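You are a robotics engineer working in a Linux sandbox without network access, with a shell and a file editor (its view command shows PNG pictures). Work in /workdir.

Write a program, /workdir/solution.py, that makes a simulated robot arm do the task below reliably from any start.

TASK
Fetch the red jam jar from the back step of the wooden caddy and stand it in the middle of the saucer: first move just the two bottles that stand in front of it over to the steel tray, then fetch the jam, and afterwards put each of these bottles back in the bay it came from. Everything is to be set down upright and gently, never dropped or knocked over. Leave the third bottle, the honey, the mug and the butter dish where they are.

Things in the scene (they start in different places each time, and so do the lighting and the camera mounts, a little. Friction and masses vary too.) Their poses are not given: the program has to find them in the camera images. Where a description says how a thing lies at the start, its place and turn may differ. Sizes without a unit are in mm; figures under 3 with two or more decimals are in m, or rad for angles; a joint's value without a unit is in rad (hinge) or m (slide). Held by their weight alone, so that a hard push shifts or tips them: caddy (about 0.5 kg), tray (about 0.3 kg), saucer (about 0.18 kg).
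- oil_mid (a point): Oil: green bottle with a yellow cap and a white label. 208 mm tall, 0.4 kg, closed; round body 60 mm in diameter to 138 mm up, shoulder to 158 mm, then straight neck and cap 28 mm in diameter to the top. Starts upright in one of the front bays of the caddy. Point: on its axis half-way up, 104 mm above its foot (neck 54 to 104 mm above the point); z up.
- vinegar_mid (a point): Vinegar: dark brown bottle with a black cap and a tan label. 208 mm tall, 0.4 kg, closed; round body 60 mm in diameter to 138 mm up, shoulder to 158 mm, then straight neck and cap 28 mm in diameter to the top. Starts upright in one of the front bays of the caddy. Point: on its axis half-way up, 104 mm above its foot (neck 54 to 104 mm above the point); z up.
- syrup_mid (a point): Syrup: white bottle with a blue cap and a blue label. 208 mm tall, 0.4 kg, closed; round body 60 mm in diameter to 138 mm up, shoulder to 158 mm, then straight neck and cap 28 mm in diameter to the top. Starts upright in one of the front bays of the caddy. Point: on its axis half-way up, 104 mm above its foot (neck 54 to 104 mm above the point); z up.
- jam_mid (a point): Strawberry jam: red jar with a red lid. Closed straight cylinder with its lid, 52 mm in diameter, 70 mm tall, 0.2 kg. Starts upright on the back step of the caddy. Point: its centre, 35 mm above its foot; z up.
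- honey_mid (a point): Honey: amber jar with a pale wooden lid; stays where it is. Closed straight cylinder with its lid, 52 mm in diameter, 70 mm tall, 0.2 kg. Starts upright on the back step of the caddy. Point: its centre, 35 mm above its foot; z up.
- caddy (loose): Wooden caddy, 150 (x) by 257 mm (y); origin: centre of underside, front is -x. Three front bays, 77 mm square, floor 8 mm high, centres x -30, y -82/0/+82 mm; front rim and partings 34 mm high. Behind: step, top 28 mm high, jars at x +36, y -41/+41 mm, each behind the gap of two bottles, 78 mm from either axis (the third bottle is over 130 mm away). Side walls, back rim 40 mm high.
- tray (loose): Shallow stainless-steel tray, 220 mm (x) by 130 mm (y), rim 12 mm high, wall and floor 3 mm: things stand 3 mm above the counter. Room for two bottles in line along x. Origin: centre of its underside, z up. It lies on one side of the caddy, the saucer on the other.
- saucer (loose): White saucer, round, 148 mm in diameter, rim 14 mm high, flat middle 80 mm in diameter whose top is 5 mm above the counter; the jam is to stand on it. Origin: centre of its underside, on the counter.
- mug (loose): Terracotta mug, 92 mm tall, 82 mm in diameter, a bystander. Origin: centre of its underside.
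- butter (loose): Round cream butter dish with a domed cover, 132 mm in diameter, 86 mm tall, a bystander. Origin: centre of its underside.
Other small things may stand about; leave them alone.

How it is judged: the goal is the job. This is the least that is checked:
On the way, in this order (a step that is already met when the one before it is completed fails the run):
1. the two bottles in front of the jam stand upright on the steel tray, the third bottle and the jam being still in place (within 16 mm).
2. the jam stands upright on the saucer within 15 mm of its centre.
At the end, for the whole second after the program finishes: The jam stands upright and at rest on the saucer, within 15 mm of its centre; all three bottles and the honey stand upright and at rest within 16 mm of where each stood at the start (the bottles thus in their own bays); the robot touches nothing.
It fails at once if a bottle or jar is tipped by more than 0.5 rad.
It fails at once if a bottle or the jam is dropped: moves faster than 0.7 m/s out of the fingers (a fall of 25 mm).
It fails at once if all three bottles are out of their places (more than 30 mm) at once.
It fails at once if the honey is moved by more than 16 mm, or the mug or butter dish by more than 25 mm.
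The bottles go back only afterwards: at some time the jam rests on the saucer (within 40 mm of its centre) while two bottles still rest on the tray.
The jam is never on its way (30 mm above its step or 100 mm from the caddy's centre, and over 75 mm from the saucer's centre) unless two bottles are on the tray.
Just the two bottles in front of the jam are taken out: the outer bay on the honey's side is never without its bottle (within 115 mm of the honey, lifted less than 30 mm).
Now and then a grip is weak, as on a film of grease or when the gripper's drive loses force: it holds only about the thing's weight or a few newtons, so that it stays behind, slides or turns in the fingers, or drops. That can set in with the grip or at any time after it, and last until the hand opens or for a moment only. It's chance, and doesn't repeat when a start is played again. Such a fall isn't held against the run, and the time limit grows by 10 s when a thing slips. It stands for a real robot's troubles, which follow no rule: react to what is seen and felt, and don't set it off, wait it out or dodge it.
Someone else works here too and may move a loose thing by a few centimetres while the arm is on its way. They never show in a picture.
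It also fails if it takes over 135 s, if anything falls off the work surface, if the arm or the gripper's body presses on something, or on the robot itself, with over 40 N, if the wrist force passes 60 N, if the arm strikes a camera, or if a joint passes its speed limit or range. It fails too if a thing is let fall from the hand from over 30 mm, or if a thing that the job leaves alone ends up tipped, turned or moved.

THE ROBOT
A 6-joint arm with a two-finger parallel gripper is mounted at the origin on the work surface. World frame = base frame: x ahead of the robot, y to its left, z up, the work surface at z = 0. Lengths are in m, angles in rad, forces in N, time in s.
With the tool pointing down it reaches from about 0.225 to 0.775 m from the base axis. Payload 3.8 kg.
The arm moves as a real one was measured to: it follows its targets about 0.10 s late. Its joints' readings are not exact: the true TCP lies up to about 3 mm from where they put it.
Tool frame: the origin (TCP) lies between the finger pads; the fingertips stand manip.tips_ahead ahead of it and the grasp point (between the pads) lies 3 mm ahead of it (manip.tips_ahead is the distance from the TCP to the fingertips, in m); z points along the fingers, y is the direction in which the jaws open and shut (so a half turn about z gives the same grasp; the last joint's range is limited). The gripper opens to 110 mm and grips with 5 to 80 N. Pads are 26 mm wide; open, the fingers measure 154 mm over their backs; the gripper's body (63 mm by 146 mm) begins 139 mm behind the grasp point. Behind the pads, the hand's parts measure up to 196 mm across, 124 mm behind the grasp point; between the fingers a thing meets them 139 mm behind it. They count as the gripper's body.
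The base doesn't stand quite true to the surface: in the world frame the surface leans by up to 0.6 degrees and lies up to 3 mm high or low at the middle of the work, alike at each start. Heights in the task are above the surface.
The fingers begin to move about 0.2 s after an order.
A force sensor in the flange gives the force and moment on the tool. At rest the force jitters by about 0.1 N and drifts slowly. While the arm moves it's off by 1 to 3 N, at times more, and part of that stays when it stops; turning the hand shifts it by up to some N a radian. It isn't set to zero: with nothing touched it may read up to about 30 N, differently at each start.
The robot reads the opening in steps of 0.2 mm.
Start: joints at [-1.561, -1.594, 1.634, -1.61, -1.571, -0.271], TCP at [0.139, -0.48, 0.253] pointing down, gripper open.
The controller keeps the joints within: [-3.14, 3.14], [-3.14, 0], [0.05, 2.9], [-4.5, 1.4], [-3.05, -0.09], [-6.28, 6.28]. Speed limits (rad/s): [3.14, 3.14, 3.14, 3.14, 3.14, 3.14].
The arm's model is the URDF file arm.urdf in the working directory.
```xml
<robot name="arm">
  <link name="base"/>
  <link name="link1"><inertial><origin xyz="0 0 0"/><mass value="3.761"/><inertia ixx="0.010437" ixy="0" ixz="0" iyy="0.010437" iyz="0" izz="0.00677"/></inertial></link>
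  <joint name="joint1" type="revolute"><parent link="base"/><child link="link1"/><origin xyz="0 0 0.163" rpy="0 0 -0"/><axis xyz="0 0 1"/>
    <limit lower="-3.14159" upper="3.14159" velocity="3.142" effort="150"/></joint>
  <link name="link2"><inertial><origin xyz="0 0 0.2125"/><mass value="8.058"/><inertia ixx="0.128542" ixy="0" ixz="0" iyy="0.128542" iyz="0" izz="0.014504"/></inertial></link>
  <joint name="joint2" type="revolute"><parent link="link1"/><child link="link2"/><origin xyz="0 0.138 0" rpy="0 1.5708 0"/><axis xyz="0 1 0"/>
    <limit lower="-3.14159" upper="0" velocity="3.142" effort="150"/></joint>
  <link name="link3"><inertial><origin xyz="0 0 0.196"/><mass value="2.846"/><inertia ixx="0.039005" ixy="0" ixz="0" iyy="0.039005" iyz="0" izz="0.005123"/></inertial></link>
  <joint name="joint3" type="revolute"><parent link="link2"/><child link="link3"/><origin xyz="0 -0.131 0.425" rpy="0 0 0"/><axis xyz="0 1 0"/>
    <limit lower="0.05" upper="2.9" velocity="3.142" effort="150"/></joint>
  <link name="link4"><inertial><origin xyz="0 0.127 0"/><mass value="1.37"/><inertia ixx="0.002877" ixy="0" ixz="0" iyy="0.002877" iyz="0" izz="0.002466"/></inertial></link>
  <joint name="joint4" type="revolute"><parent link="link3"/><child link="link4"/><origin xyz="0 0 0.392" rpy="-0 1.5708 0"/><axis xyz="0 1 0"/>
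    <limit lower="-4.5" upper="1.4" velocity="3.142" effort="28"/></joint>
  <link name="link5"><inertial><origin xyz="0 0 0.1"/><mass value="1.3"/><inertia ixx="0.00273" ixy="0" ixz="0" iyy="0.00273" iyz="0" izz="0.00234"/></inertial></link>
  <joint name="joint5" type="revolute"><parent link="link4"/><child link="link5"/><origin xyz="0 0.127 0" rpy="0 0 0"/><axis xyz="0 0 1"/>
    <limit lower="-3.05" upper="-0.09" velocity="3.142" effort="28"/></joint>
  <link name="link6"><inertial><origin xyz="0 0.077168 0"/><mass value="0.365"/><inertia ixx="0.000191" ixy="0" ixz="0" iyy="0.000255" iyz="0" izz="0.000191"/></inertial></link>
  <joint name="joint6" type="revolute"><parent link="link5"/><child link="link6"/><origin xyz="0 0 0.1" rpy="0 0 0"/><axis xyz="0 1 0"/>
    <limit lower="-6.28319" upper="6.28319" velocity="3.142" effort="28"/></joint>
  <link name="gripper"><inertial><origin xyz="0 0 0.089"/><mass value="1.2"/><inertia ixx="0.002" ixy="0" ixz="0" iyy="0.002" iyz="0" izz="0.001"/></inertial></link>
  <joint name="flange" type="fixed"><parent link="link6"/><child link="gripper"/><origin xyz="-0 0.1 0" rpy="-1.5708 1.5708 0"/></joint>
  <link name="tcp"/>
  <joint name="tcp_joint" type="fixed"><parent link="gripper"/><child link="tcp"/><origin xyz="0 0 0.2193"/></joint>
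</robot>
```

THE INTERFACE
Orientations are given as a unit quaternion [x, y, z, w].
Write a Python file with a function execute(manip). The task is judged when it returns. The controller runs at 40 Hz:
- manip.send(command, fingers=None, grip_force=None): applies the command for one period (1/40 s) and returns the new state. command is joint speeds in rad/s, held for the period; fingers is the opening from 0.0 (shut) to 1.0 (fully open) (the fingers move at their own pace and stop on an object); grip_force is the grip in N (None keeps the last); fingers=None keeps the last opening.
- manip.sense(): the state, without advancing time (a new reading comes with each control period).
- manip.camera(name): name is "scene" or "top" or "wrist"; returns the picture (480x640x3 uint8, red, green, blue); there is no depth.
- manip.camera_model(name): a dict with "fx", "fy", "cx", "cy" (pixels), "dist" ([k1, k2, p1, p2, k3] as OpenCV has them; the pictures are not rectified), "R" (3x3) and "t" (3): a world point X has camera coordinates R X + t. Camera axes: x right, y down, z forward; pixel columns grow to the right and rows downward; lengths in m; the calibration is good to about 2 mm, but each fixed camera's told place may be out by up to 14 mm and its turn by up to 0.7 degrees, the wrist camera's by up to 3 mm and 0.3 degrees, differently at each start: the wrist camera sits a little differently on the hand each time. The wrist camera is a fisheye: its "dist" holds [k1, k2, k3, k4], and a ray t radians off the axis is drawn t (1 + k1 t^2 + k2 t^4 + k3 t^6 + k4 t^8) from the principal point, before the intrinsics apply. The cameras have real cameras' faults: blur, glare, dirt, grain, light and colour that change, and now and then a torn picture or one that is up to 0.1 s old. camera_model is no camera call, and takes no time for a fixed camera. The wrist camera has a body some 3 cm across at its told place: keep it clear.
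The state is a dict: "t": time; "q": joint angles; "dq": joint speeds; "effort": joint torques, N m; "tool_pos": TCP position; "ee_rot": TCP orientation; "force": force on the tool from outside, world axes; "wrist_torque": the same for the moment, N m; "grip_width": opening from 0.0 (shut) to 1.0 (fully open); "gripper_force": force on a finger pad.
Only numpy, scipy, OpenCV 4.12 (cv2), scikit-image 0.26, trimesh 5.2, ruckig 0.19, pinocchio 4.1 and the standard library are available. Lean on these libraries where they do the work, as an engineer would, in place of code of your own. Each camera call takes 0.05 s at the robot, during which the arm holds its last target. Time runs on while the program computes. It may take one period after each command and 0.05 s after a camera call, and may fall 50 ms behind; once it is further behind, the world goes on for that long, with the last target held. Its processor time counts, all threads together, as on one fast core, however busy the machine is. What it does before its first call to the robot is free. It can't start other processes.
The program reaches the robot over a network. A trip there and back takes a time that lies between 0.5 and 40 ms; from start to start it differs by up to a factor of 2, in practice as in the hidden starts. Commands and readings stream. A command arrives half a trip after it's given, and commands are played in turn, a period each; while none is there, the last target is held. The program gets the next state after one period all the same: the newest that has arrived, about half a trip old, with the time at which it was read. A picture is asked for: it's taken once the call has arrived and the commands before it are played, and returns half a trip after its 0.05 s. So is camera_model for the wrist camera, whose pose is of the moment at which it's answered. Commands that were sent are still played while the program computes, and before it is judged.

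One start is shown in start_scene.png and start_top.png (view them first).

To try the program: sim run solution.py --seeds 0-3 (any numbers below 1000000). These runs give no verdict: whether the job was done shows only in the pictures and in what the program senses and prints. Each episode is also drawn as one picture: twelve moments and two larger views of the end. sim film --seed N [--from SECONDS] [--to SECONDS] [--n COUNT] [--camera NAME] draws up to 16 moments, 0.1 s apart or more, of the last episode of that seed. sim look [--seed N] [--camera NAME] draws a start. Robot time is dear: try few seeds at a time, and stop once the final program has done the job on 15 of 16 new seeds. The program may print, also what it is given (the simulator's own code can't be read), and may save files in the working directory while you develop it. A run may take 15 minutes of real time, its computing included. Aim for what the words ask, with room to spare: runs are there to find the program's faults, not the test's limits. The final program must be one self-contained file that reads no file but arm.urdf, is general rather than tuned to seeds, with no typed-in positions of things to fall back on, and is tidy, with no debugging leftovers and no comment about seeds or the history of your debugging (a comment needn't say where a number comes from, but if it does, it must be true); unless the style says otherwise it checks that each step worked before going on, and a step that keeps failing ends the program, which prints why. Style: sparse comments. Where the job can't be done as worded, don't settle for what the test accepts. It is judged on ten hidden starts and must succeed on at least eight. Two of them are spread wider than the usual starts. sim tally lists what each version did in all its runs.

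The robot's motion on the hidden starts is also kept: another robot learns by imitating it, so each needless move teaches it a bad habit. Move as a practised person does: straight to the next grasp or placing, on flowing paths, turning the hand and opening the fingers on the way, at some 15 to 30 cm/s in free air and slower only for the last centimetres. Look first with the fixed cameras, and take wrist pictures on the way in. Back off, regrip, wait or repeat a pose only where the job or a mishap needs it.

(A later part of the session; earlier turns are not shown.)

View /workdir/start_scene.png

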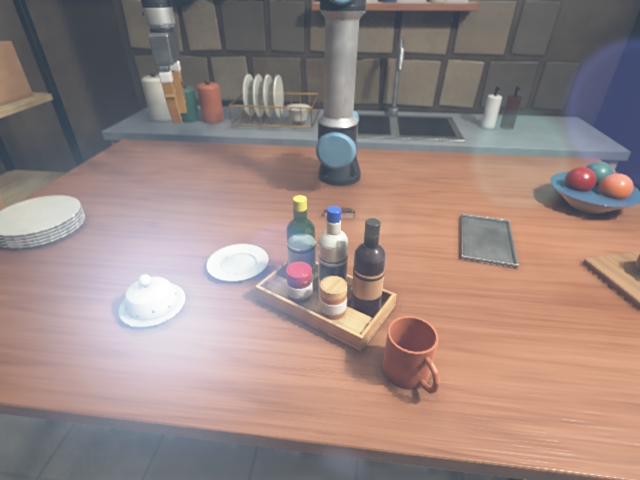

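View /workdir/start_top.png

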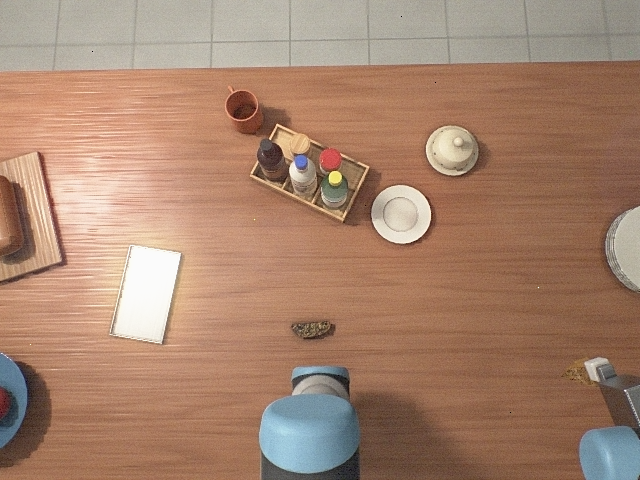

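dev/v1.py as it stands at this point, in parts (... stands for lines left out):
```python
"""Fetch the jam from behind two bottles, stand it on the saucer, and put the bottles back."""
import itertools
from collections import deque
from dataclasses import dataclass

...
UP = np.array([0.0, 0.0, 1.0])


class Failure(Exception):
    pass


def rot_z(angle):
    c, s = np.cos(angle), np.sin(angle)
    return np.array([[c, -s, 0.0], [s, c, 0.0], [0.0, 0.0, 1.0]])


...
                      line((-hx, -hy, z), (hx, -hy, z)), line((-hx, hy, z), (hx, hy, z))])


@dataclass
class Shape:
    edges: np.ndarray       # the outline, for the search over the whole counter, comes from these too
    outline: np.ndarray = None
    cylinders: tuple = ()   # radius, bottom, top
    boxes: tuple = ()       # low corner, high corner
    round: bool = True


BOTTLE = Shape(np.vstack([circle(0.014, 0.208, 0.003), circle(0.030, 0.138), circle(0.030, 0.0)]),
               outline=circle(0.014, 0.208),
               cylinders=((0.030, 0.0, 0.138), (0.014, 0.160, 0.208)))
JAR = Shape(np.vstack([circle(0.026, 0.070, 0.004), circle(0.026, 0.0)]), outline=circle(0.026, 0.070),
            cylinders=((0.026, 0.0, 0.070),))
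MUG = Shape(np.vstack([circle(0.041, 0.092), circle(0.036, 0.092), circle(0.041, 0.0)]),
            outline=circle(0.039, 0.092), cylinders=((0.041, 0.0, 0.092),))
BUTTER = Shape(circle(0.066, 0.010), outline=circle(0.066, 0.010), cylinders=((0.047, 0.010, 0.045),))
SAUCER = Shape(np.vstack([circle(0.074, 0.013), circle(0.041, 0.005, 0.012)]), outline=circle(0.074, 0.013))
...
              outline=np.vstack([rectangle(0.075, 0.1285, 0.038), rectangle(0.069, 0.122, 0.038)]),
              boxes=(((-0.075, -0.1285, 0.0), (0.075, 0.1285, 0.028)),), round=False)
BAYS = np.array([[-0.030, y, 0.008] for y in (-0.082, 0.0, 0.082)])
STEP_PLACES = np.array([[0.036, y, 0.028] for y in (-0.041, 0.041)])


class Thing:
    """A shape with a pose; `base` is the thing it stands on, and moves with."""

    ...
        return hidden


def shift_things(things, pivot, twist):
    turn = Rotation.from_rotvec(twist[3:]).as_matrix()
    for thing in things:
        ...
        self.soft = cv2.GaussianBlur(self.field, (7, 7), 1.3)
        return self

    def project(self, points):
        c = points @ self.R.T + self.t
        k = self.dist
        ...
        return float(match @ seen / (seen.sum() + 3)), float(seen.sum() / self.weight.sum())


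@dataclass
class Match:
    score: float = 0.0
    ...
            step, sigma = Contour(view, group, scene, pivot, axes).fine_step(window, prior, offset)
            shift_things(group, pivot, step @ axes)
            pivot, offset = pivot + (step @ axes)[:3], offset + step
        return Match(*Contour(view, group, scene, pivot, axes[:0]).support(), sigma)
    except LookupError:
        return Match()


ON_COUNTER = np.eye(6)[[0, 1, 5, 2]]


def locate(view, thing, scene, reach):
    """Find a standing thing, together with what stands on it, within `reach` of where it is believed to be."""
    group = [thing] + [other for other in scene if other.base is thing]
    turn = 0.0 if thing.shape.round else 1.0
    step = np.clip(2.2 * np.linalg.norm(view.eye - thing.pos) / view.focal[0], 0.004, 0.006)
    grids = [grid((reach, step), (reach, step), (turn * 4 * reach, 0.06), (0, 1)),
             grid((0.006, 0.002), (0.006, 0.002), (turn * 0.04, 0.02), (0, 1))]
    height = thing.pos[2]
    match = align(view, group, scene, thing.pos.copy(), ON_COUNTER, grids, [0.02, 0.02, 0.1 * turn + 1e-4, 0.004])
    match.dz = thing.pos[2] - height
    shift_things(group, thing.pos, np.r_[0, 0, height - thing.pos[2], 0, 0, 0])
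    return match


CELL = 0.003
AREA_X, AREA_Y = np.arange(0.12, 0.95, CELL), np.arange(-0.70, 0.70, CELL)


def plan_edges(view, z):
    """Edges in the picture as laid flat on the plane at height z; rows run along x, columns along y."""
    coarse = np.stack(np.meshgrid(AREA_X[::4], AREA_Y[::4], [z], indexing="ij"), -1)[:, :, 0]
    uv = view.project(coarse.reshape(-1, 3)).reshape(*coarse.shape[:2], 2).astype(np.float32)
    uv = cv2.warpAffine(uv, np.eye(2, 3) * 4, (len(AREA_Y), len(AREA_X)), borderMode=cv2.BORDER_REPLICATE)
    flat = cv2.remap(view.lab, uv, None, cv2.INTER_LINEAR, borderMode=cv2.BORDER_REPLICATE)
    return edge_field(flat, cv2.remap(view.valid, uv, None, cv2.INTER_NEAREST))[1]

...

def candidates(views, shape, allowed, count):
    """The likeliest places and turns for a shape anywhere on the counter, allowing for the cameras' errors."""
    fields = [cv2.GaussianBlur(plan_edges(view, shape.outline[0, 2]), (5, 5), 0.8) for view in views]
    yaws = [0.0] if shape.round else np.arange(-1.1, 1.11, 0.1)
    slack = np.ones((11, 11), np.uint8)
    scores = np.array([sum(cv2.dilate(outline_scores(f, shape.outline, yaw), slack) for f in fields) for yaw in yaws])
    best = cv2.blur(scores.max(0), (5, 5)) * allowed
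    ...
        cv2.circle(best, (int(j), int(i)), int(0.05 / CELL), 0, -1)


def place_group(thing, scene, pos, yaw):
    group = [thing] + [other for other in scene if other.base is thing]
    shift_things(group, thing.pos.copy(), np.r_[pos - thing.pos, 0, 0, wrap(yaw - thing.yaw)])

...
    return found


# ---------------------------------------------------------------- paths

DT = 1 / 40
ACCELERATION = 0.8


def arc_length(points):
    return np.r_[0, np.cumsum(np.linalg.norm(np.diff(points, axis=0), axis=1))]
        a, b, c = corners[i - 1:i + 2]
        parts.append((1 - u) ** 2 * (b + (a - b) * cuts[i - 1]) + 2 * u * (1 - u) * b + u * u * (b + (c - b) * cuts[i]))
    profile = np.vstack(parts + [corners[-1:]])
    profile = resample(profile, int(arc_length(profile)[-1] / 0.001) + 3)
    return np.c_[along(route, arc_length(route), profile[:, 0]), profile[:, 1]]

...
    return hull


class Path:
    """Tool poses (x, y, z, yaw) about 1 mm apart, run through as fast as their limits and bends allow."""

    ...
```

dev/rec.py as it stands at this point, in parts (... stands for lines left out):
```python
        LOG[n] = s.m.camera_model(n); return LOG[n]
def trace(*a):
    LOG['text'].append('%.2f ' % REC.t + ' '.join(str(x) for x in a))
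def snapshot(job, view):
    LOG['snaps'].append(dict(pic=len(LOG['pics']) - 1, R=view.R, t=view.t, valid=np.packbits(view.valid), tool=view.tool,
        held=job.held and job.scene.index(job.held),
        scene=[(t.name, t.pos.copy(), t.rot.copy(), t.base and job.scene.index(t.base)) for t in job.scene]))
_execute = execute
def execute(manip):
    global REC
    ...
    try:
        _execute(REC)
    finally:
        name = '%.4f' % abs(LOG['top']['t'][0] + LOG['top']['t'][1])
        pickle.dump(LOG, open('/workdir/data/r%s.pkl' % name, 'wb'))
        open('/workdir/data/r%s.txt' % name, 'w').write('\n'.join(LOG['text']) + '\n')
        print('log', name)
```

```bash
cd /workdir; python - <<'E'
s=open('dev/v1.py').read()
head=s[:s.index("class Path:")]
def rep(a,b):
    global head
    assert a in head,a
    head=head.replace(a,b)
rep('''class Failure(Exception):
    pass
''','''class Failure(Exception):
    """The job cannot go on."""


class Mishap(Exception):
    """A try went wrong; the hand is empty and may try again."""
''')
rep('''    edges: np.ndarray       # the outline, for the search over the whole counter, comes from these too
    outline: np.ndarray = None
    cylinders: tuple = ()   # radius, bottom, top
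    boxes: tuple = ()       # low corner, high corner
    round: bool = True
''','''    edges: np.ndarray
    outline: np.ndarray = None   # level edges, for the search over the whole counter
    cylinders: tuple = ()        # radius, bottom, top
    boxes: tuple = ()            # low corner, high corner
    round: bool = True

    @property
    def height(self):
        return self.cylinders[-1][2]

    @property
    def grip_width(self):
        return 2 * self.cylinders[-1][0]
''')
rep('''               outline=circle(0.014, 0.208),
''','')
rep(''' outline=circle(0.026, 0.070),
            cylinders=((0.026''',''' cylinders=((0.026''')
rep('''def shift_things(''','''def group_of(thing, scene):
    return [thing] + [other for other in scene if other.base is thing]


def place_group(thing, scene, pos, yaw):
    shift_things(group_of(thing, scene), thing.pos.copy(), np.r_[pos - thing.pos, 0, 0, wrap(yaw - thing.yaw)])


def shift_things(''')
a=head.index("@dataclass\nclass Match"); b=head.index("def grid(")
head=head[:a]+'''@dataclass
class Match:
    score: float = 0.0
    in_sight: float = 0.0
    sigma: float = np.inf

    @property
    def good(self):
        return self.score > 0.36 and self.in_sight > 0.25 and self.sigma < 0.006


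'''+head[b:]
rep("support(), sigma)","support(), sigma[:2].max())")
a=head.index("ON_COUNTER ="); b=head.index("CELL =")
head=head[:a]+'''def locate(view, thing, scene, reach):
    """Find a standing thing, with what stands on it, within `reach` of its believed place.
    It stays where it was unless the match is good."""
    group, pos, yaw = group_of(thing, scene), thing.pos.copy(), thing.yaw
    turn = 0.0 if thing.shape.round else 1.0
    step = np.clip(2.2 * np.linalg.norm(view.eye - pos) / view.focal[0], 0.003, 0.006)
    grids = [grid((reach, step), (reach, step), (turn * 4 * reach, 0.06), (0, 1)),
             grid((0.006, 0.002), (0.006, 0.002), (turn * 0.04, 0.02), (0, 1))]
    match = align(view, group, scene, pos, np.eye(6)[[0, 1, 5, 2]], grids, [0.02, 0.02, 0.1 * turn + 1e-4, 0.003])
    if match.good:
        pos, yaw = np.r_[thing.pos[:2], pos[2]], thing.yaw
    place_group(thing, scene, pos, yaw)
    return match


def fit_lean(view, thing, scene):
    """Let a thing that has been located as if upright lean about its top."""
    grids = [grid((0.006, 0.003), (0.006, 0.003), (0.36, 0.04), (0.36, 0.04)),
             grid((0.004, 0.002), (0.004, 0.002), (0.06, 0.02), (0.06, 0.02))]
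    top = thing.to_world(UP * thing.shape.height)
    return align(view, [thing], scene, top, np.eye(6)[[0, 1, 3, 4]], grids, [0.01, 0.01, 0.05, 0.05])


'''+head[b:]
a=head.index("def place_group(thing, scene, pos, yaw):\n    group"); b=head.index("# ---------------------------------------------------------------- paths")
head=head[:a]+'''def search_counter(views, thing, scene, allowed):
    """Put a thing where the fixed cameras agree on it. Returns how far off each camera sees it,
    or None if neither does."""
    trials = []
    for pos, yaw in candidates(views, thing.shape, allowed, 2):
        sightings = []
        for view in views:
            place_group(thing, scene, pos, yaw)
            match = locate(view, thing, scene, 0.035)
            sightings.append((match.good * match.score * min(1, 2 * match.in_sight), *thing.pos, thing.yaw))
        trials.append(np.array(sightings))
        if trials[-1][:, 0].min() > 0.62:
            break
    best = max(trials, key=lambda sightings: np.square(sightings[:, 0]).sum())
    if best[:, 0].max() < 0.4:
        return None
    mean = np.average(best[:, 1:], axis=0, weights=best[:, 0] ** 3)
    place_group(thing, scene, mean[:3], mean[3])
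    return (best[:, 1:4] - mean[:3]) * (best[:, :1] > 0)


'''+head[b:]
rep("yaws = [0.0] if shape.round else np.arange(-1.1, 1.11, 0.1)","yaws = [0.0] if shape.round else np.linspace(-np.pi / 2, np.pi / 2, 27)")
rep("CELL = 0.003","CELL = 0.004")
rep("slack = np.ones((11, 11), np.uint8)","slack = np.ones((9, 9), np.uint8)")
rep("(5, 5), 0.8) for view","(3, 3), 0.7) for view")
rep('''    def project(self''','''    def displace(self, shift):
        self.eye = self.eye + shift
        self.t = -self.R @ self.eye
        return self

    def project(self''')
rep("import itertools\n","import itertools\n")
rep("DT = 1 / 40\nACCELERATION = 0.8\n","DT = 1 / 40\nACCELERATION = 0.8\nSPACING = 0.001\n")
rep("[-1] / 0.001) + 3)","[-1] / SPACING) + 3)")
tail='''def straight(start, end):
    return np.linspace(start, end, int(np.linalg.norm(end - start) / SPACING) + 8)


class Path:
    """Tool poses (x, y, z, yaw, tilt) about SPACING apart, run through as fast as their limits and bends allow."""

    def __init__(self, points, angles, limits):
        self.poses = np.c_[points, np.broadcast_to(angles, (len(points), 2))]
        self.limits = np.broadcast_to(limits, len(points))
        self.index = np.arange(len(points))
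        self.at, self.speed = 0.0, 0.0
        self.retime()

    def retime(self):
        self.s = arc_length(self.poses[:, :3]) + 1e-5 * self.index
        rates = np.gradient(self.poses, self.s, axis=0)
        bend = uniform_filter1d(np.linalg.norm(np.gradient(rates[:, :3], self.s, axis=0), axis=1), 7)
        squared = np.min([self.limits ** 2, 1.2 * ACCELERATION / (np.abs(bend) + 1e-6),
                          (1.8 / (np.abs(rates[:, 3]) + 4 * np.abs(rates[:, 4]) + 1e-6)) ** 2], axis=0)
        squared[-1] = 0.01 ** 2
        braking = 2 * ACCELERATION * self.s
        self.allowed = np.sqrt(np.minimum.accumulate((squared + braking)[::-1])[::-1] - braking + 1e-6)

    @property
    def left(self):
        return self.index[-1] - self.at

    def advance(self):
        s = np.interp(self.at, self.index, self.s)
        allowed = np.interp(s + self.speed * DT / 2, self.s, self.allowed)
        self.speed = np.clip(allowed, self.speed - 3 * ACCELERATION * DT, self.speed + ACCELERATION * DT)
        self.at = np.interp(s + self.speed * DT, self.s, self.index)
        return along(self.poses, self.index, self.at)

    def bend(self, shift, by):
        """Shift the rest of the path, wholly so from index `by` on; its height changes sooner."""
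        span = max(by - self.at, 4)
        spans = np.array([span, span, min(span, 40), span, span])
        self.poses += ease((self.index[:, None] - self.at) / spans) * shift
        self.retime()


# ---------------------------------------------------------------- arm

GRIP_FORCE = 22.0
STROKE = 0.110
FINGER_SPEED = 0.13
PICTURE_TIME = 0.05


def tool_down(yaw, tilt=0.0):
    """The tool pointing down, its jaws moving along the direction `yaw`, tilted about that direction."""
    return rot_z(yaw) @ np.array([[0.0, 1, 0], [1, 0, 0], [0, 0, -1]]) @ pin.exp3(np.array([0, tilt, 0.0]))


def corners_of(*spans):
    return np.array(list(itertools.product(*spans)), float)


class Arm:
    def __init__(self, manip):
        self.manip = manip
        self.model = pin.buildModelFromUrdf("arm.urdf")
        self.data, self.tcp = self.model.createData(), self.model.getFrameId("tcp")
        self.states = deque([manip.sense()], maxlen=10)
        self.q = np.array(self.state["q"])
        pos, rot = self.tool()
        self.pose = np.r_[pos, np.arctan2(rot[1, 1], rot[0, 1]), 0.0]
        self.opening = self.fingers = self.width
        self.lens = manip.camera_model("wrist")
        self.mount = np.asarray(self.lens["R"]) @ rot, np.asarray(self.lens["R"]) @ pos + self.lens["t"]
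        self.camera_error = {"top": np.zeros(3), "scene": np.zeros(3)}

    @property
    def state(self):
        return self.states[-1]

    @property
    def width(self):
        return self.state["grip_width"] * STROKE

    def tool(self, ago=0.0):
        times = np.array([state["t"] for state in self.states])
        pos = along(np.array([state["tool_pos"] for state in self.states]), times, times[-1] - ago)
        quats = np.array([state["ee_rot"] for state in self.states])
        quat = along(quats * np.sign(quats @ quats[-1])[:, None], times, times[-1] - ago)
        return pos, Rotation.from_quat(quat).as_matrix()

    def jolt(self):
        """The force beyond its level of the last quarter second."""
        return self.state["force"] - np.median([state["force"] for state in self.states], axis=0)

    def solve(self, pose):
        q, goal = self.q.copy(), pin.SE3(tool_down(*pose[3:]), np.array(pose[:3]))
        for _ in range(10):
            jac = pin.computeFrameJacobian(self.model, self.data, q, self.tcp, pin.LOCAL)
            pin.framesForwardKinematics(self.model, self.data, q)
            error = pin.log6(self.data.oMf[self.tcp].actInv(goal)).vector
            if np.abs(error).max() < 2e-5:
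                if np.all((q > self.model.lowerPositionLimit + 0.03) & (q < self.model.upperPositionLimit - 0.03)):
                    return q
                break
            q += np.linalg.solve(jac.T @ jac + 1e-7 * np.eye(6), jac.T @ error)
        raise Failure(f"{np.round(pose[:3], 3)} is out of reach")

    def step(self, pose=None):
        if pose is not None:
            self.pose = np.array(pose)
        speeds = (self.solve(self.pose) - self.q) / DT
        speeds /= max(1.0, np.abs(speeds).max() / 2.4)
        self.q += speeds * DT
        if self.opening > self.width:
            self.fingers = max(self.fingers, self.width)
        self.fingers += np.clip(self.opening - self.fingers, -FINGER_SPEED * DT, 2 * FINGER_SPEED * DT)
        self.states.append(self.manip.send(speeds, fingers=self.fingers / STROKE, grip_force=GRIP_FORCE))

    def wait(self, seconds, until=lambda: False):
        for _ in range(round(seconds / DT)):
            if until():
                break
            self.step()
        return until()

    def move(self, end, speed):
        path = Path(straight(self.pose[:3], end), self.pose[3:], speed)
        while path.left > 0:
            self.step(path.advance())

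    def halt(self):
        """Stop where the arm really is, rather than where its target has run ahead to."""
        self.step(np.r_[self.state["tool_pos"], self.pose[3:]])

    def hand_parts(self):
        """Convex pieces of the hand, in the tool frame."""
        inner = self.width / 2 - 0.002
        parts = [corners_of((-0.028, 0.032), (-0.073, 0, 0.073), (-0.136, -0.16))]
        for side in (-1, 1):
            tip = corners_of((-0.016, 0.016), side * (inner + np.array([0, 0.008])), (0.025,))
            root = corners_of((-0.017, 0.017), side * (inner + np.array([0, 0.048])), (-0.075, -0.125))
            parts.append(np.vstack([tip, root]))
        return parts

    def view(self, name):
        image = self.manip.camera(name)
        self.states.append(self.manip.sense())
        pos, rot = self.tool(ago=PICTURE_TIME)
        if name == "wrist":
            turn = self.mount[0] @ rot.T
            view = View(image, dict(self.lens, R=turn, t=self.mount[1] - turn @ pos), fisheye=True)
        else:
            view = View(image, self.manip.camera_model(name)).displace(-self.camera_error[name])
        view.tool = pos, rot
        return view.find_edges([pos + part @ rot.T for part in self.hand_parts()])


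# ---------------------------------------------------------------- the job

GRASP_DEPTH = 0.023    # TCP below a thing's top
FINGER_GAP = 0.032     # opening beyond a thing's width
CARRY_HEIGHT = 0.062   # of a carried thing's foot: over the caddy's walls, yet no far fall
FREE_SPEED, CARRY_SPEED, TOUCH_SPEED = 0.29, 0.22, 0.017
TOUCH_FORCE, BUMP_FORCE = 4.0, 11.0
SLOW_ZONE, OVERTRAVEL = 0.007, 0.010
TRAY_PLACES = 0.050
TRIES = 5


def grasp_point(thing):
    return thing.to_world(UP * (thing.shape.height - GRASP_DEPTH))


class Grip:
    """How a thing sits in the fingers: its grasp point in the tool frame, and its swing about the jaws' axis."""

    def __init__(self, thing, pos, rot):
        self.thing, self.slid = thing, 0.0
        self.read(pos, rot)

    def read(self, pos, rot):
        down = -rot.T @ self.thing.rot[:, 2]
        self.point, self.swing = rot.T @ (grasp_point(self.thing) - pos), np.arctan2(down[0], down[2])

    def pose_thing(self, pos, rot):
        thing = self.thing
        thing.rot = rot @ pin.exp3(np.array([0, self.swing, 0.0])) @ tool_down(0.0).T
        thing.pos = pos + rot @ self.point - thing.rot[:, 2] * (thing.shape.height - GRASP_DEPTH)

    def tool_pose(self, foot, yaw):
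        """The tool pose that stands the thing upright at `foot`."""
        above = foot + UP * (self.thing.shape.height - GRASP_DEPTH)
        return np.r_[above - tool_down(yaw, -self.swing) @ self.point, yaw, -self.swing]

    def fit(self, view, axes, grids, prior):
        self.pose_thing(*view.tool)
        return align(view, [self.thing], [self.thing], grasp_point(self.thing), np.array(axes), grids, prior)

    def measure(self, view):
        """Right after closing, while the height is known: where between the pads the thing is."""
        x, y, _ = view.tool[1].T
        leans = float(abs(self.swing) > 0.03)
        grids = [grid((0.010, 0.001), (0.008, 0.002), (0.12 * leans, 0.02))]
        axes = [np.r_[x, 0, 0, 0], np.r_[y, 0, 0, 0], np.r_[0, 0, 0, y]]
        if self.fit(view, axes, grids, [0.005, 0.005, 0.03 * leans + 1e-4]).good:
            self.read(*view.tool)
        self.pose_thing(*view.tool)

    def check(self, view):
        """Take in any sliding or swinging that the wrist camera shows."""
        _, y, z = view.tool[1].T
        self.pose_thing(*view.tool)
        unmoved = Contour(view, [self.thing], [self.thing], self.thing.pos, []).support()[0]
        axes = [np.r_[z, 0, 0, 0], np.r_[0, 0, 0, y]]
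        grids = [grid((0.042, 0.002), (0.20, 0.02)), grid((0.006, 0.001), (0.04, 0.01))]
        match = self.fit(view, axes, grids, [0.01, 0.03])
        if match.score > max(0.36, unmoved + 0.06):
            point, swing = self.point, self.swing
            self.read(*view.tool)
            if abs(self.point[2] - point[2]) < 0.004:
                self.point = point
            if abs(self.swing - swing) < 0.025:
                self.swing = swing
            self.slid += self.point[2] - point[2]
        self.pose_thing(*view.tool)


class Job:
    def __init__(self, manip):
        self.arm = Arm(manip)
        self.tips = manip.tips_ahead
        self.grip = None
        self.calibrated = False
        for _ in range(3):
            missing = self.survey()
            if not missing:
                return
        raise Failure(f"the fixed cameras do not show the {missing}")

    # -------- seeing

    def survey(self):
        """Find everything with the fixed cameras; returns the name of what is missing, if anything."""
        errors = self.arm.camera_error
        views = {name: self.arm.view(name) for name in errors}
        self.caddy, self.tray, self.saucer = Thing("caddy", CADDY), Thing("tray", TRAY), Thing("saucer", SAUCER)
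        self.bottles = [Thing("bottle", BOTTLE, bay, self.caddy) for bay in BAYS]
        jars = [Thing("jar", JAR, place, self.caddy) for place in STEP_PLACES]
        self.scene = self.bottles + jars
        bystanders = Thing("butter", BUTTER), Thing("mug", MUG)
        x, y = np.meshgrid(AREA_X, AREA_Y, indexing="ij")
        free = (np.hypot(x, y) > 0.22) & (np.hypot(x, y) < 0.94)
        for thing in (self.caddy, self.tray, self.saucer, *bystanders):
            offsets = search_counter(views.values(), thing, self.scene + [thing], free)
            if offsets is None:
                if thing in bystanders:
                    continue
                return thing.name
            self.scene.append(thing)
            free &= np.hypot(x - thing.pos[0], y - thing.pos[1]) > 0.11
            if thing is self.caddy:
                for name, offset in zip(views, offsets):
                    errors[name] += offset
                    views[name].displace(-offset)
        lid = circle(0.015, JAR.height)[:, :3]
        redness = [sum(view.colour(jar.to_world(lid))[1] for view in views.values()) for jar in jars]
        if np.ptp(redness) < 12:
            return "jam"
        side = int(np.argmax(redness))
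        self.jam = jars[side]
        self.jam.name = "jam"
        self.blocking = sorted((side, side + 1), key=lambda i: np.linalg.norm(self.bottles[i].pos - self.tray.pos))
        # Jaws across the row of bottles; the wrist camera on the honey's side, where it sees most of the caddy.
        self.half_turn = 0.0 if side else np.pi
        return None

    def calibrate(self, wrist_view):
        """Tie the fixed cameras, and what only they have seen, to the caddy as the wrist camera sees it."""
        for thing in group_of(self.caddy, self.scene)[1:]:
            locate(wrist_view, thing, self.scene, 0.009)
        pos, yaw = self.caddy.pos.copy(), self.caddy.yaw
        self.calibrated = locate(self.arm.view("scene"), self.caddy, self.scene, 0.035).good
        error = self.caddy.pos - pos
        place_group(self.caddy, self.scene, pos, yaw)
        for offset in self.arm.camera_error.values():
            offset += error
        for thing in self.scene:
            if thing.shape in (TRAY, SAUCER, MUG, BUTTER) and not any(other.base is thing for other in self.scene):
                thing.pos = thing.pos - error

    def look(self, camera, things):
        """One picture. Tells whether the last of `things`, the one that matters, was found in it."""
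        view = self.arm.view(camera)
        if self.grip:
            self.grip.pose_thing(*view.tool)
            if camera == "wrist":
                self.grip.check(view)
        found = True
        for thing in filter(None, things):
            found = locate(view, thing, self.scene, 0.033 if thing.shape.cylinders else 0.065).good
        return found

    def see(self, things):
        """Look until the things are found; tells whether that took one picture only."""
        for count, camera in enumerate(("wrist", "wrist", "scene", "top") * 2):
            if self.look(camera, things):
                return count == 0
        raise Failure(f"no camera shows the {things[-1].name} any more")

    def glance(self, things):
        """A look on the way in, from across the counter if the hand hides the target."""
        pos, rot = self.arm.tool()
        hidden = self.grip and (things[-1].pos - pos) @ rot[:, 0] > 0.07
        self.look("scene" if hidden else "wrist", things)

    def support_under(self, thing):
        """What lies under a thing's foot, and how high."""
        x, y, _ = self.caddy.to_local(thing.pos)
        if abs(x) < 0.075 and abs(y) < 0.1285:
            return self.caddy, BAYS[0, 2] if x < -0.01 else STEP_PLACES[0, 2]
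        if np.all(np.abs(self.tray.to_local(thing.pos)[:2]) < (0.110, 0.065)):
            return self.tray, TRAY_FLOOR
        if np.linalg.norm(self.saucer.to_local(thing.pos)[:2]) < 0.074:
            return self.saucer, SAUCER_FLOOR
        return None, 0.0

    # -------- moving

    def approach(self, path, gate, things, goal, stop):
        """Run a path whose end follows `goal()` as the things come into view. It is aimed for good before
        index `gate`, where the hand or its load gets between things. Returns what `stop()` says, if anything."""
        aim, early, late = goal(), gate - 125, gate - 22
        while path.left > 0:
            self.arm.step(path.advance())
            if reason := stop():
                self.arm.halt()
                return reason
            if 50 < early <= path.at:
                self.glance(things)
                early, by = 0, late
            elif 0 < late <= path.at:
                if not self.see(things):
                    path.speed = 0.0
                surprise = np.linalg.norm((goal() - aim)[:2]) > 0.005 and late < gate - 10
                late, by = (gate - 6, gate - 7) if surprise else (0, gate)
            else:
                continue
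            path.bend(goal() - aim, by)
            aim = goal()
        return None

    def plan_reach(self, thing, end):
        """Straight across to above `end`, over whatever stands on the way, and down. Returns points and gate."""
        start = self.arm.pose[:3]
        if np.linalg.norm((end - start)[:2]) < 0.008 and start[2] < end[2] + GRASP_DEPTH + self.tips:
            return straight(start, end), 0
        route = np.linspace(start[:2], end[:2], 40)
        s, floor = arc_length(route), np.zeros(len(route))
        for other in self.scene:
            for radius, _, top in other.shape.cylinders:
                near = np.linalg.norm(route - other.pos[:2], axis=1) < radius + 0.085
                floor[near] = np.maximum(floor[near], other.pos[2] + top + self.tips + 0.035)
        gate_z = end[2] + GRASP_DEPTH + self.tips + 0.008
        floor[0], floor[-1] = max(floor[0], start[2]), max(floor[-1], gate_z + 0.055)
        points = flight(route, [(0, start[2]), *upper_hull(np.c_[s, floor]), (s[-1], end[2])], 0.035, 0.04)
        return points, np.flatnonzero(points[:, 2] > gate_z)[-1]

    def plan_carry(self, thing, base, end):
        """Up, low across by way of the caddy's front and round whatever stands on the way, and down."""
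        start = self.arm.pose[:3]
        route = np.linspace(start[:2], end[:2], 10)
        if np.linalg.norm((end - start)[:2]) > 0.04:
            others = [other for other in self.scene if other.shape.cylinders and other is not thing]
            radii = [KEEP_OFF[other.shape] + 0.035 + (0.03 if thing.shape is BOTTLE else
                     0.066 if other.shape is BOTTLE else 0.04) for other in others]
            inner = min(start, end, key=lambda p: np.linalg.norm(p - self.caddy.pos))
            front = self.caddy.to_world([-0.15, self.caddy.to_local(inner)[1], 0])
            route = route_around([start[:2], front[:2], end[:2]], np.array([o.pos[:2] for o in others]), np.array(radii))
        foot_to_tcp = self.grip.tool_pose(np.zeros(3), 0.0)[2]
        length, cruise = arc_length(route)[-1], max(CARRY_HEIGHT + foot_to_tcp, start[2])
        rim = 0.038 if base is self.caddy else 0.020
        corners = [(0, start[2]), (0, cruise), (length, cruise), (length, end[2] - OVERTRAVEL)]
        points = flight(route, corners, 0.024, 0.018 if base is self.caddy else 0.030)
        return points, np.flatnonzero(points[:, 2] > rim + foot_to_tcp)[-1]

    def pick(self, thing):
        arm, width = self.arm, thing.shape.grip_width
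        angles = np.array([self.caddy.yaw + self.half_turn, 0.0])

        def goal():
            return np.r_[grasp_point(thing), angles]

        def stop():
            if path.left < 8:
                arm.opening = 0.0
            elif path.at > min(70, gate - 30):
                arm.opening = width + FINGER_GAP
            return np.linalg.norm(arm.jolt()) > BUMP_FORCE

        points, gate = self.plan_reach(thing, goal()[:3])
        index = np.arange(len(points))
        turning = ease(index / (0.8 * gate or index[-1]))[:, None]
        path = Path(points, arm.pose[3:] + turning * (angles - arm.pose[3:]),
                    np.where(index > gate - 25, 0.12, FREE_SPEED))
        if self.approach(path, gate, [thing.base, thing], goal, stop):
            arm.opening = width + FINGER_GAP
            arm.move(path.poses[max(int(path.at) - 45, 0), :3], 0.1)
            self.see([thing.base, thing])
            raise Mishap("the hand bumped into something")
        arm.opening = 0.0
        arm.wait(1.0, lambda: arm.state["gripper_force"] > 0.8 * GRIP_FORCE)
        if arm.state["gripper_force"] < 0.8 * GRIP_FORCE or abs(arm.width - width) > 0.007:
            self.open_hand(thing)
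            if abs(arm.width - width) > 0.007:
                arm.move(arm.pose[:3] + 0.06 * UP, 0.15)
            self.see([thing.base, thing])
            raise Mishap("the fingers did not close firmly on it")
        view = arm.view("wrist")
        self.grip, base, thing.base = Grip(thing, *view.tool), thing.base, None
        self.grip.measure(view)
        if base and locate(view, base, self.scene, 0.012).good and base is self.caddy and not self.calibrated:
            self.calibrate(view)

    def lowering_limits(self, points, gate):
        index = np.arange(len(points))
        slow = len(points) - (SLOW_ZONE + OVERTRAVEL) / SPACING
        return np.select([index > slow, index > gate - 20], [TOUCH_SPEED, 0.08], CARRY_SPEED), slow

    def felt(self, touching):
        jolt = self.arm.jolt()
        if self.arm.width < self.grip.thing.shape.grip_width - 0.009:
            return "lost"
        if touching and jolt[2] > TOUCH_FORCE:
            return "touch"
        return "bump" if np.linalg.norm(jolt) > BUMP_FORCE else None

    def carry(self, base, spot):
        """Take the held thing to `spot` on `base` until something is felt."""
        grip, start = self.grip, self.arm.pose.copy()
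        first = [grip.slid]

        def goal():
            return grip.tool_pose(base.to_world(spot), start[3])

        def stop():
            if first and path.at > 27:
                before = first.pop()
                self.look("wrist", [])
                if grip.slid - before > 0.006:
                    return "sliding"
            return self.felt(path.at > slow + 1)

        points, gate = self.plan_carry(grip.thing, base, goal()[:3])
        limits, slow = self.lowering_limits(points, gate)
        righting = ease(np.arange(len(points)) / gate)[:, None]
        path = Path(points, start[3:] + righting * (goal()[3:] - start[3:]), limits)
        return self.approach(path, gate, [base], goal, stop)

    def lower(self, foot):
        """Stand the held thing straight down at `foot`."""
        arm = self.arm
        end = self.grip.tool_pose(foot, arm.pose[3])[:3]
        arm.move(np.r_[end[:2], arm.pose[2]], 0.08)
        points = straight(arm.pose[:3], np.r_[end[:2], min(end[2], arm.pose[2]) - OVERTRAVEL / 2])
        limits, slow = self.lowering_limits(points, 0)
        path = Path(points, arm.pose[3:], limits)
        while path.left > 0 and not self.felt(path.at > slow):
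            arm.step(path.advance())
        arm.halt()

    def open_hand(self, thing):
        arm = self.arm
        arm.opening = thing.shape.grip_width + FINGER_GAP
        if not arm.wait(1.5, lambda: arm.width > arm.opening - 0.012):
            raise Failure("the fingers do not open")

    def release(self):
        thing = self.grip.thing
        self.grip.pose_thing(*self.arm.tool())
        self.grip, thing.rot = None, np.eye(3)
        thing.base, thing.pos[2] = self.support_under(thing)
        self.open_hand(thing)
        self.see([thing.base, thing])

    def find_dropped(self):
        """Rise above where the thing left the fingers, and see where it has come to stand."""
        arm, thing = self.arm, self.grip.thing
        self.grip.pose_thing(*arm.tool(ago=0.1))
        self.grip, thing.rot, arm.opening = None, np.eye(3), STROKE
        arm.move(arm.pose[:3] + 0.05 * UP, 0.15)
        last = np.full(3, np.inf)
        for _ in range(10):
            arm.wait(0.2)
            view = arm.view("wrist")
            thing.rot = np.eye(3)
            for reach in (0.09, 0.015):
                thing.base, thing.pos[2] = self.support_under(thing)
                match = locate(view, thing, self.scene, reach)
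            upright = thing.pos.copy()
            leaning = fit_lean(view, thing, self.scene)
            if leaning.good and leaning.score > match.score + 0.08:
                match = leaning
            else:
                thing.pos, thing.rot = upright, np.eye(3)
            if match.good and np.linalg.norm(grasp_point(thing) - last) < 0.002:
                return
            last = grasp_point(thing)
        raise Failure(f"the {thing.name} slipped out of the fingers and is not standing anywhere near")

    def place(self, base, spot):
        arm, grip = self.arm, self.grip
        origin = grip.thing.pos.copy()

        def gap():
            grip.pose_thing(*arm.tool())
            return grip.thing.pos - base.to_world(spot)

        for _ in range(3):
            event = self.carry(base, spot)
            if event == "touch" and abs(gap()[2]) < SLOW_ZONE + 0.002:
                return self.release()
            arm.wait(0.15)
            if self.felt(False) == "lost":
                self.find_dropped()
                raise Mishap("it slipped out of the fingers")
            if event == "sliding":
                self.look("wrist", [])
                self.lower(origin)
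                self.release()
                raise Mishap("it slid in the fingers")
            self.see([base])
            if np.abs(gap()).max() < 0.007:
                return self.release()
        raise Failure(f"the {grip.thing.name} does not come down on the {base.name}")

    def transfer(self, thing, base, spot, tolerance):
        for _ in range(TRIES):
            try:
                self.pick(thing)
                self.place(base, spot)
            except Mishap as mishap:
                print(f"Moving the {thing.name} to the {base.name}: {mishap}.")
            if thing.rot[2, 2] > 0.999 and np.linalg.norm(thing.pos - base.to_world(spot)) < tolerance:
                return
        raise Failure(f"the {thing.name} is not on the {base.name} after {TRIES} tries")

    def run(self):
        near = np.sign(self.tray.to_local(self.caddy.pos)[0]) or 1.0
        for bay, end in zip(self.blocking, (-near, near)):
            self.transfer(self.bottles[bay], self.tray, [TRAY_PLACES * end, 0, TRAY_FLOOR], 0.022)
        self.transfer(self.jam, self.saucer, [0, 0, SAUCER_FLOOR], 0.009)
        for bay in reversed(self.blocking):
            self.transfer(self.bottles[bay], self.caddy, BAYS[bay], 0.010)
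        self.arm.move(self.arm.pose[:3] + 0.08 * UP, 0.2)


def execute(manip):
    cv2.setNumThreads(1)
    cv2.cvtColor(np.zeros((2, 2, 3), np.uint8), cv2.COLOR_RGB2LAB)  # builds its tables before the clock runs
    try:
        Job(manip).run()
        print("Done: the jam is on the saucer and the bottles are back in their bays.")
    except Failure as reason:
        print(f"Stopped: {reason}.")
'''
rep("@dataclass\nclass Shape","@dataclass(eq=False)\nclass Shape")
rep("STEP_PLACES = np.array([[0.036, y, 0.028] for y in (-0.041, 0.041)])\n","""STEP_PLACES = np.array([[0.036, y, 0.028] for y in (-0.041, 0.041)])
TRAY_FLOOR, SAUCER_FLOOR = 0.003, 0.005
KEEP_OFF = {BOTTLE: 0.030, JAR: 0.026, MUG: 0.075, BUTTER: 0.066}  # radii; the mug's takes in its handle
""")
open('solution.py','w').write(head+tail)

r=open('dev/rec.py').read()
a=r.index("def snapshot"); b=r.index("_execute =")
r=r[:a]+'''JOB = []
def snap():
    if not JOB or not LAST or not hasattr(JOB[0], 'scene'): return
    job, (view, k) = JOB[0], LAST.pop()
    ix = lambda t: job.scene.index(t) if t in job.scene else None
    LOG['snaps'].append(dict(pic=k, R=view.R, t=view.t, valid=np.packbits(view.valid), tool=view.tool,
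        held=job.grip and ix(job.grip.thing), scene=[(t.name, t.pos.copy(), t.rot.copy(), ix(t.base)) for t in job.scene]))
LAST = []
_view = Arm.view
def view_(self, name):
    snap(); v = _view(self, name); v.name = name; LAST[:] = [(v, len(LOG['pics']) - 1)]; return v
Arm.view = view_
_send = Rec.send
def send_(s, *a, **k):
    snap(); return _send(s, *a, **k)
Rec.send = send_
_locate = locate
def locate(view, thing, scene, reach):
    p = thing.pos.copy(); m = _locate(view, thing, scene, reach)
    rel = thing.base.to_local(thing.pos)[:2] * 1000 if thing.base else ''
    if JOB and hasattr(JOB[0], 'jam'):
        trace('  ', view.name, thing.name, (thing.pos[:2] * 1000).round(1), '%.3f' % thing.yaw, 'd', ((thing.pos - p)[:2] * 1000).round(1), 'sc %.2f vis %.2f sg %.1f' % (m.score, m.in_sight, m.sigma * 1000), np.round(rel, 1) if thing.base else '', '' if m.good else 'BAD')
    return m
def wrap_(cls, name, after):
    f = getattr(cls, name)
    def g(self, *a):
        if cls is Job and not JOB: JOB.append(self)
        r = f(self, *a); trace(name, *after(self, r, *a)); return r
    setattr(cls, name, g)
wrap_(Job, 'survey', lambda s, r: (r, [(t.name, t.pos[:2].round(3).tolist()) for t in s.scene[5:]], s.caddy.yaw, getattr(s, 'half_turn', 0)))
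wrap_(Job, 'calibrate', lambda s, r, v: (s.arm.camera_error,))
wrap_(Job, 'pick', lambda s, r, t: (t.name, round(s.arm.width * 1000, 1)))
wrap_(Job, 'carry', lambda s, r, b, sp: (r, b.name, ((s.arm.tool()[0] - s.grip.tool_pose(b.to_world(sp), s.arm.pose[3])[:3]) * 1000).round(1)))
wrap_(Job, 'transfer', lambda s, r, t, b, sp, tol: (t.name, b.name, 'ERR', ((b.to_local(t.pos) - sp)[:2] * 1000).round(1)))
wrap_(Job, 'find_dropped', lambda s, r: ())
wrap_(Job, 'lower', lambda s, r, f: ())
wrap_(Grip, 'measure', lambda s, r, v: ((s.point * 1000).round(1), round(s.swing, 3)))
_fit = Grip.fit
def fit_(self, view, *a):
    self.pose_thing(*view.tool); u = Contour(view, [self.thing], [self.thing], self.thing.pos, []).support()[0]
    m = _fit(self, view, *a); g = Grip(self.thing, *view.tool)
    trace('   held', (g.point * 1000).round(1), 'sw %.3f sc %.2f unmoved %.2f slid %.1f' % (g.swing, m.score, u, self.slid * 1000)); return m
Grip.fit = fit_
'''+r[b:]
r=r.replace("        name = '%.4f'","        snap()\n        name = '%.4f'")
open('dev/rec.py','w').write(r)
E
sed -i "s/'MOD','v1'/'MOD','solution'/" dev/show.py
cat > dev/go.sh <<'E'
#!/bin/bash
cd /workdir; cat solution.py dev/rec.py $2 > dev/run.py; sim run dev/run.py --seeds $1 | tee dev/out.txt
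python - <<'P'
import re,os
seed=None
for l in open('/workdir/dev/out.txt'):
    m=re.match(r'seed (\d+):',l)
    if m: seed=m[1]
    m=re.match(r'\s+log (\S+)',l)
    if m:
        for e in('pkl','txt'): os.replace('/workdir/data/r%s.%s'%(m[1],e),'/workdir/data/r%s.%s'%(seed,e))
P
E
chmod +x dev/go.sh; sed -i "s/name = '%.4f' % abs/name = '%.6f' % abs/" dev/rec.py; dev/go.sh 0-1; cat data/r0.txt
```

```text
seed 0: ran (39.51 s, 2.44 s of it while the program computed)
  peaks (forces smoothed over 0.04 s; joint_speed as a share of its limit): {'wrist_N': 9.69, 'joint_speed': 0.31}
  printed:
    Done: the jam is on the saucer and the bottles are back in their bays.
    log 0.561332
seed 1: ran (18.82 s, 1.72 s of it while the program computed)
  peaks (forces smoothed over 0.04 s; joint_speed as a share of its limit): {'wrist_N': 5.89, 'joint_speed': 0.37}
  printed:
    Moving the bottle to the tray: it slid in the fingers.
    Moving the bottle to the tray: it slid in the fingers.
    Moving the bottle to the tray: it slid in the fingers.
    Moving the bottle to the tray: it slid in the fingers.
    Moving the bottle to the tray: it slid in the fingers.
    Stopped: the bottle is not on the tray after 5 tries.
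    log 0.576318
seed 0 drawn, picture: /workdir/pics/film_26_0.png
seed 1 drawn, picture: /workdir/pics/film_26_1.png
2 run
0.11 survey None [('caddy', [0.63, -0.065]), ('tray', [0.512, 0.253]), ('saucer', [0.362, -0.235]), ('butter', [0.663, -0.305]), ('mug', [0.702, 0.308])] -0.14200340883078405 0.0
3.77    wrist caddy [639.3 -48.8] -0.149 d [ 9.5 16.1] sc 0.71 vis 0.70 sg 0.6  
3.77    wrist bottle [600.7   2.2] -0.149 d [-21.1 -34.6] sc 0.63 vis 0.31 sg 5.6 [-45.7  44.7] 
4.27    wrist caddy [625.4 -61.5] -0.149 d [-13.9 -12.7] sc 0.63 vis 0.96 sg 0.4  
4.27    wrist bottle [606.9  22.7] -0.149 d [20.1 33.3] sc 0.55 vis 0.97 sg 1.4 [-30.8  80.6] 
4.66    wrist caddy [625.2 -60.7] -0.150 d [-0.3  0.8] sc 0.73 vis 0.98 sg 0.4  
4.66    wrist bottle [607.1  21.8] -0.150 d [ 0.3 -1.8] sc 0.47 vis 1.00 sg 1.4 [-30.2  78.8] 
5.75    held [ 1.2 -0.  -0. ] sw 0.000 sc 0.61 unmoved 0.55 slid 0.0
5.75 measure [ 1.2 -0.  -0. ] 0.0
5.75    wrist caddy [624.5 -61.2] -0.150 d [-0.7 -0.5] sc 0.75 vis 0.98 sg 0.3  
5.75    wrist bottle [ 582.7 -136.8] -0.150 d [0.2 1. ] sc 0.71 vis 1.00 sg 1.2 [-30.  -80.9] 
5.75    wrist bottle [594.5 -56.6] -0.150 d [-0.3  0.1] sc 0.81 vis 1.00 sg 0.5 [-30.3   0.1] 
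5.75    wrist jar [ 653.2 -106.7] -0.150 d [-0.7  0.4] sc 0.57 vis 1.00 sg 1.1 [ 35.3 -40.7] 
5.75    wrist jam [666.7 -26.9] -0.150 d [ 0.5 -0.8] sc 0.69 vis 1.00 sg 1.1 [36.6 40.3] 
5.81    scene caddy [630.7 -64.8] -0.127 d [ 6.2 -3.6] sc 0.40 vis 1.00 sg 2.6  
5.81 calibrate {'top': array([ 0.011, -0.003,  0.   ]), 'scene': array([-0.013 , -0.0061,  0.    ])}
5.81 pick bottle 25.5
6.20    held [ 1.2 -0.   3.3] sw -0.001 sc 0.62 unmoved 0.60 slid 0.0
7.17    scene tray [496.1 261.4] 0.029 d [-9.5  4.5] sc 0.44 vis 1.00 sg 5.1  
7.78    held [ 1.2 -0.   2.6] sw 0.011 sc 0.62 unmoved 0.56 slid 0.0
7.78    wrist tray [506.1 251.7] 0.030 d [10.  -9.6] sc 0.81 vis 0.89 sg 1.2  
8.18    held [ 1.2 -0.   2.5] sw 0.010 sc 0.63 unmoved 0.58 slid 0.0
8.18    wrist tray [505.8 251.9] 0.031 d [-0.3  0.2] sc 0.83 vis 0.88 sg 1.1  
8.99 carry touch tray [ 0.1  0.1 -1.6]
9.38    wrist tray [504.7 252.1] 0.034 d [-1.1  0.2] sc 0.71 vis 0.85 sg 0.6  
9.38    wrist bottle [454.  249.7] 0.002 d [-0.8 -0.9] sc 0.63 vis 0.92 sg 1.1 [-50.8  -0.7] 
9.38 transfer bottle tray ERR [-0.8 -0.7]
10.83    wrist caddy [624.6 -63.2] -0.141 d [ 0.1 -1.9] sc 0.75 vis 1.00 sg 0.4  
10.83    wrist bottle [594.4 -58.7] -0.141 d [-0.2  0.1] sc 0.77 vis 1.00 sg 1.0 [-30.5   0.2] 
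11.41    wrist caddy [629.  -70.8] -0.143 d [ 4.5 -7.6] sc 0.75 vis 0.89 sg 0.5  
11.41    wrist bottle [598.6 -68.4] -0.143 d [-0.3 -2.2] sc 0.68 vis 1.00 sg 1.1 [-30.5  -2. ] 
11.69    wrist caddy [626.  -61.4] -0.146 d [-3.1  9.3] sc 0.74 vis 0.88 sg 0.5  
11.69    wrist bottle [595.7 -57.6] -0.146 d [0.2 1.4] sc 0.67 vis 1.00 sg 1.3 [-30.5  -0.6] 
12.92    held [0.1 0.2 0. ] sw 0.000 sc 0.64 unmoved 0.64 slid 0.0
12.92 measure [0.1 0.2 0. ] 0.0
12.92    wrist caddy [625.7 -61.3] -0.146 d [-0.3  0.1] sc 0.76 vis 0.76 sg 0.5  
12.92 pick bottle 25.5
13.24    held [0.1 0.2 0.4] sw -0.000 sc 0.61 unmoved 0.61 slid 0.0
14.42    scene tray [490.5 260.4] 0.040 d [-14.2   8.3] sc 0.40 vis 1.00 sg 4.7  
15.03    held [0.1 0.2 6.6] sw -0.199 sc 0.19 unmoved 0.34 slid 0.0
15.03    wrist tray [506.4 253.5] 0.031 d [15.9 -6.9] sc 0.72 vis 0.96 sg 0.8  
15.43    held [0.1 0.2 0.5] sw -0.002 sc 0.42 unmoved 0.42 slid 0.0
15.43    wrist tray [508.3 252.8] 0.033 d [ 1.9 -0.7] sc 0.71 vis 0.96 sg 0.8  
16.25 carry touch tray [-0.   0.  -1.6]
16.63    wrist tray [506.7 254. ] 0.031 d [-1.6  1.2] sc 0.63 vis 0.92 sg 0.5  
16.63    wrist bottle [557.4 254. ] -0.002 d [ 0.8 -1.5] sc 0.49 vis 0.89 sg 1.4 [50.7 -1.6] 
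16.63 transfer bottle tray ERR [ 0.7 -1.6]
18.07    wrist caddy [624.3 -61.7] -0.146 d [-1.4 -0.4] sc 0.75 vis 1.00 sg 0.4  
18.07    wrist jam [667.  -27.4] -0.146 d [ 0.6 -0.2] sc 0.75 vis 1.00 sg 1.0 [37.2 40.2] 
18.55    wrist caddy [624.9 -60.1] -0.148 d [0.6 1.7] sc 0.77 vis 0.95 sg 0.3  
18.55    wrist jam [667.7 -25.9] -0.148 d [ 0.  -0.1] sc 0.78 vis 1.00 sg 1.2 [37.2 40.1] 
19.73    held [-0.6 -0.4 -0. ] sw 0.000 sc 0.55 unmoved 0.55 slid 0.0
19.73 measure [-0.6 -0.4 -0. ] 0.0
19.73    wrist caddy [624.8 -60. ] -0.150 d [-0.2  0. ] sc 0.71 vis 0.77 sg 0.4  
19.73 pick jam 49.5
20.09    held [-0.6 -0.4 -1.3] sw 0.089 sc 0.65 unmoved 0.52 slid 0.0
21.57    held [-0.6 -0.4 -4.3] sw 0.248 sc 0.63 unmoved 0.61 slid 0.0
21.57    wrist saucer [ 351.3 -242.8] 0.000 d [ -4.7 -11.7] sc 0.69 vis 1.00 sg 0.7  
22.20    held [-0.6 -0.4  0.2] sw -0.017 sc 0.42 unmoved 0.37 slid 0.0
22.20    wrist saucer [ 361.2 -231.8] 0.000 d [ 9.9 10.9] sc 0.67 vis 0.71 sg 0.8  
22.52    held [-0.6 -0.4  2.2] sw -0.054 sc 0.52 unmoved 0.45 slid 0.0
22.52    wrist saucer [ 361.8 -230.8] -0.000 d [0.6 1.1] sc 0.75 vis 0.67 sg 0.8  
23.35 carry touch saucer [0.1 0.  0.9]
23.73    wrist saucer [ 361.9 -230.1] -0.000 d [0.  0.7] sc 0.58 vis 0.89 sg 0.6  
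23.73    wrist jam [ 362.8 -227.4] -0.000 d [0.9 2.6] sc 0.69 vis 1.00 sg 1.1 [0.9 2.7] 
23.73 transfer jam saucer ERR [0.9 2.7]
25.83    wrist tray [507.2 252.7] 0.034 d [ 0.5 -1.3] sc 0.64 vis 0.45 sg 1.2  
25.83    wrist bottle [557.9 252.9] 0.001 d [0. 0.] sc 0.32 vis 0.46 sg 2.4 [50.7 -1.6] BAD
26.38    wrist tray [506.9 253.7] 0.034 d [-0.3  0.9] sc 0.69 vis 0.97 sg 0.6  
26.38    wrist bottle [557.9 253.7] 0.002 d [ 0.3 -0.1] sc 0.51 vis 1.00 sg 1.3 [51.  -1.7] 
27.54    held [-0.2  0.3 -0. ] sw -0.000 sc 0.40 unmoved 0.40 slid 0.0
27.54 measure [-0.2  0.3 -0. ] -0.0
27.54    wrist tray [505.8 254.2] 0.031 d [-1.   0.5] sc 0.73 vis 0.94 sg 0.8  
27.54 pick bottle 25.5
27.87    held [-0.2  0.3  0.3] sw 0.001 sc 0.59 unmoved 0.60 slid 0.0
28.98    held [-0.2  0.3  3.3] sw 0.000 sc 0.47 unmoved 0.43 slid 0.0
28.98    wrist caddy [624.2 -64.3] -0.146 d [-0.5 -4.2] sc 0.73 vis 1.00 sg 0.6  
29.55    held [-0.2  0.3  4. ] sw -0.061 sc 0.41 unmoved 0.49 slid 0.0
29.55    wrist caddy [625.7 -61.9] -0.147 d [1.5 2.4] sc 0.74 vis 0.89 sg 0.6  
30.48 carry touch caddy [0.  0.1 1.4]
30.86    wrist caddy [625.4 -61.1] -0.144 d [-0.3  0.7] sc 0.71 vis 0.89 sg 0.4  
30.86    wrist bottle [595.4 -56.3] 0.004 d [-0.3  0.5] sc 0.57 vis 0.92 sg 1.3 [-30.4   0.5] 
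30.86 transfer bottle caddy ERR [-0.4  0.5]
32.33    wrist tray [506.8 252.2] 0.041 d [ 1. -2.] sc 0.71 vis 0.59 sg 1.2  
32.33    wrist bottle [456.1 247.6] 0.010 d [-0.  -1.8] sc 0.61 vis 0.45 sg 2.9 [-50.8  -2.5] 
32.80    wrist tray [506.7 252.2] 0.029 d [-0.1  0. ] sc 0.72 vis 0.91 sg 0.7  
32.80    wrist bottle [456.  249.3] -0.003 d [0. 1.] sc 0.59 vis 1.00 sg 1.3 [-50.8  -1.4] 
33.96    held [-0.  0.  0.] sw -0.000 sc 0.70 unmoved 0.70 slid 0.0
33.96 measure [-0.  0.  0.] -0.0
33.96    wrist tray [505.8 252.2] 0.031 d [-0.8  0.1] sc 0.90 vis 0.82 sg 1.0  
33.96 pick bottle 25.5
34.28    held [-0.   0.   1.6] sw 0.007 sc 0.74 unmoved 0.71 slid 0.0
35.22    held [-0.   0.   3.1] sw 0.007 sc 0.62 unmoved 0.53 slid 0.0
35.22    wrist caddy [623.5 -63.1] -0.144 d [-1.9 -2. ] sc 0.67 vis 0.98 sg 0.7  
35.77    held [-0.   0.   2.6] sw 0.024 sc 0.59 unmoved 0.46 slid 0.0
35.77    wrist caddy [630.7 -72.8] -0.144 d [ 7.2 -9.7] sc 0.76 vis 1.00 sg 0.5  
36.20    held [-0.   0.   1.8] sw 0.023 sc 0.65 unmoved 0.54 slid 0.0
36.20    wrist caddy [627.1 -64.3] -0.149 d [-3.7  8.5] sc 0.73 vis 0.99 sg 0.5  
37.10 carry touch caddy [0.  0.  1.2]
37.48    wrist caddy [624.6 -61.1] -0.150 d [-2.4  3.2] sc 0.67 vis 0.95 sg 0.4  
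37.48    wrist bottle [609.1  23.3] -0.002 d [ 1.8 -1.2] sc 0.44 vis 0.89 sg 1.1 [-28.   81.1] 
37.48 transfer bottle caddy ERR [ 2.  -0.9]
```

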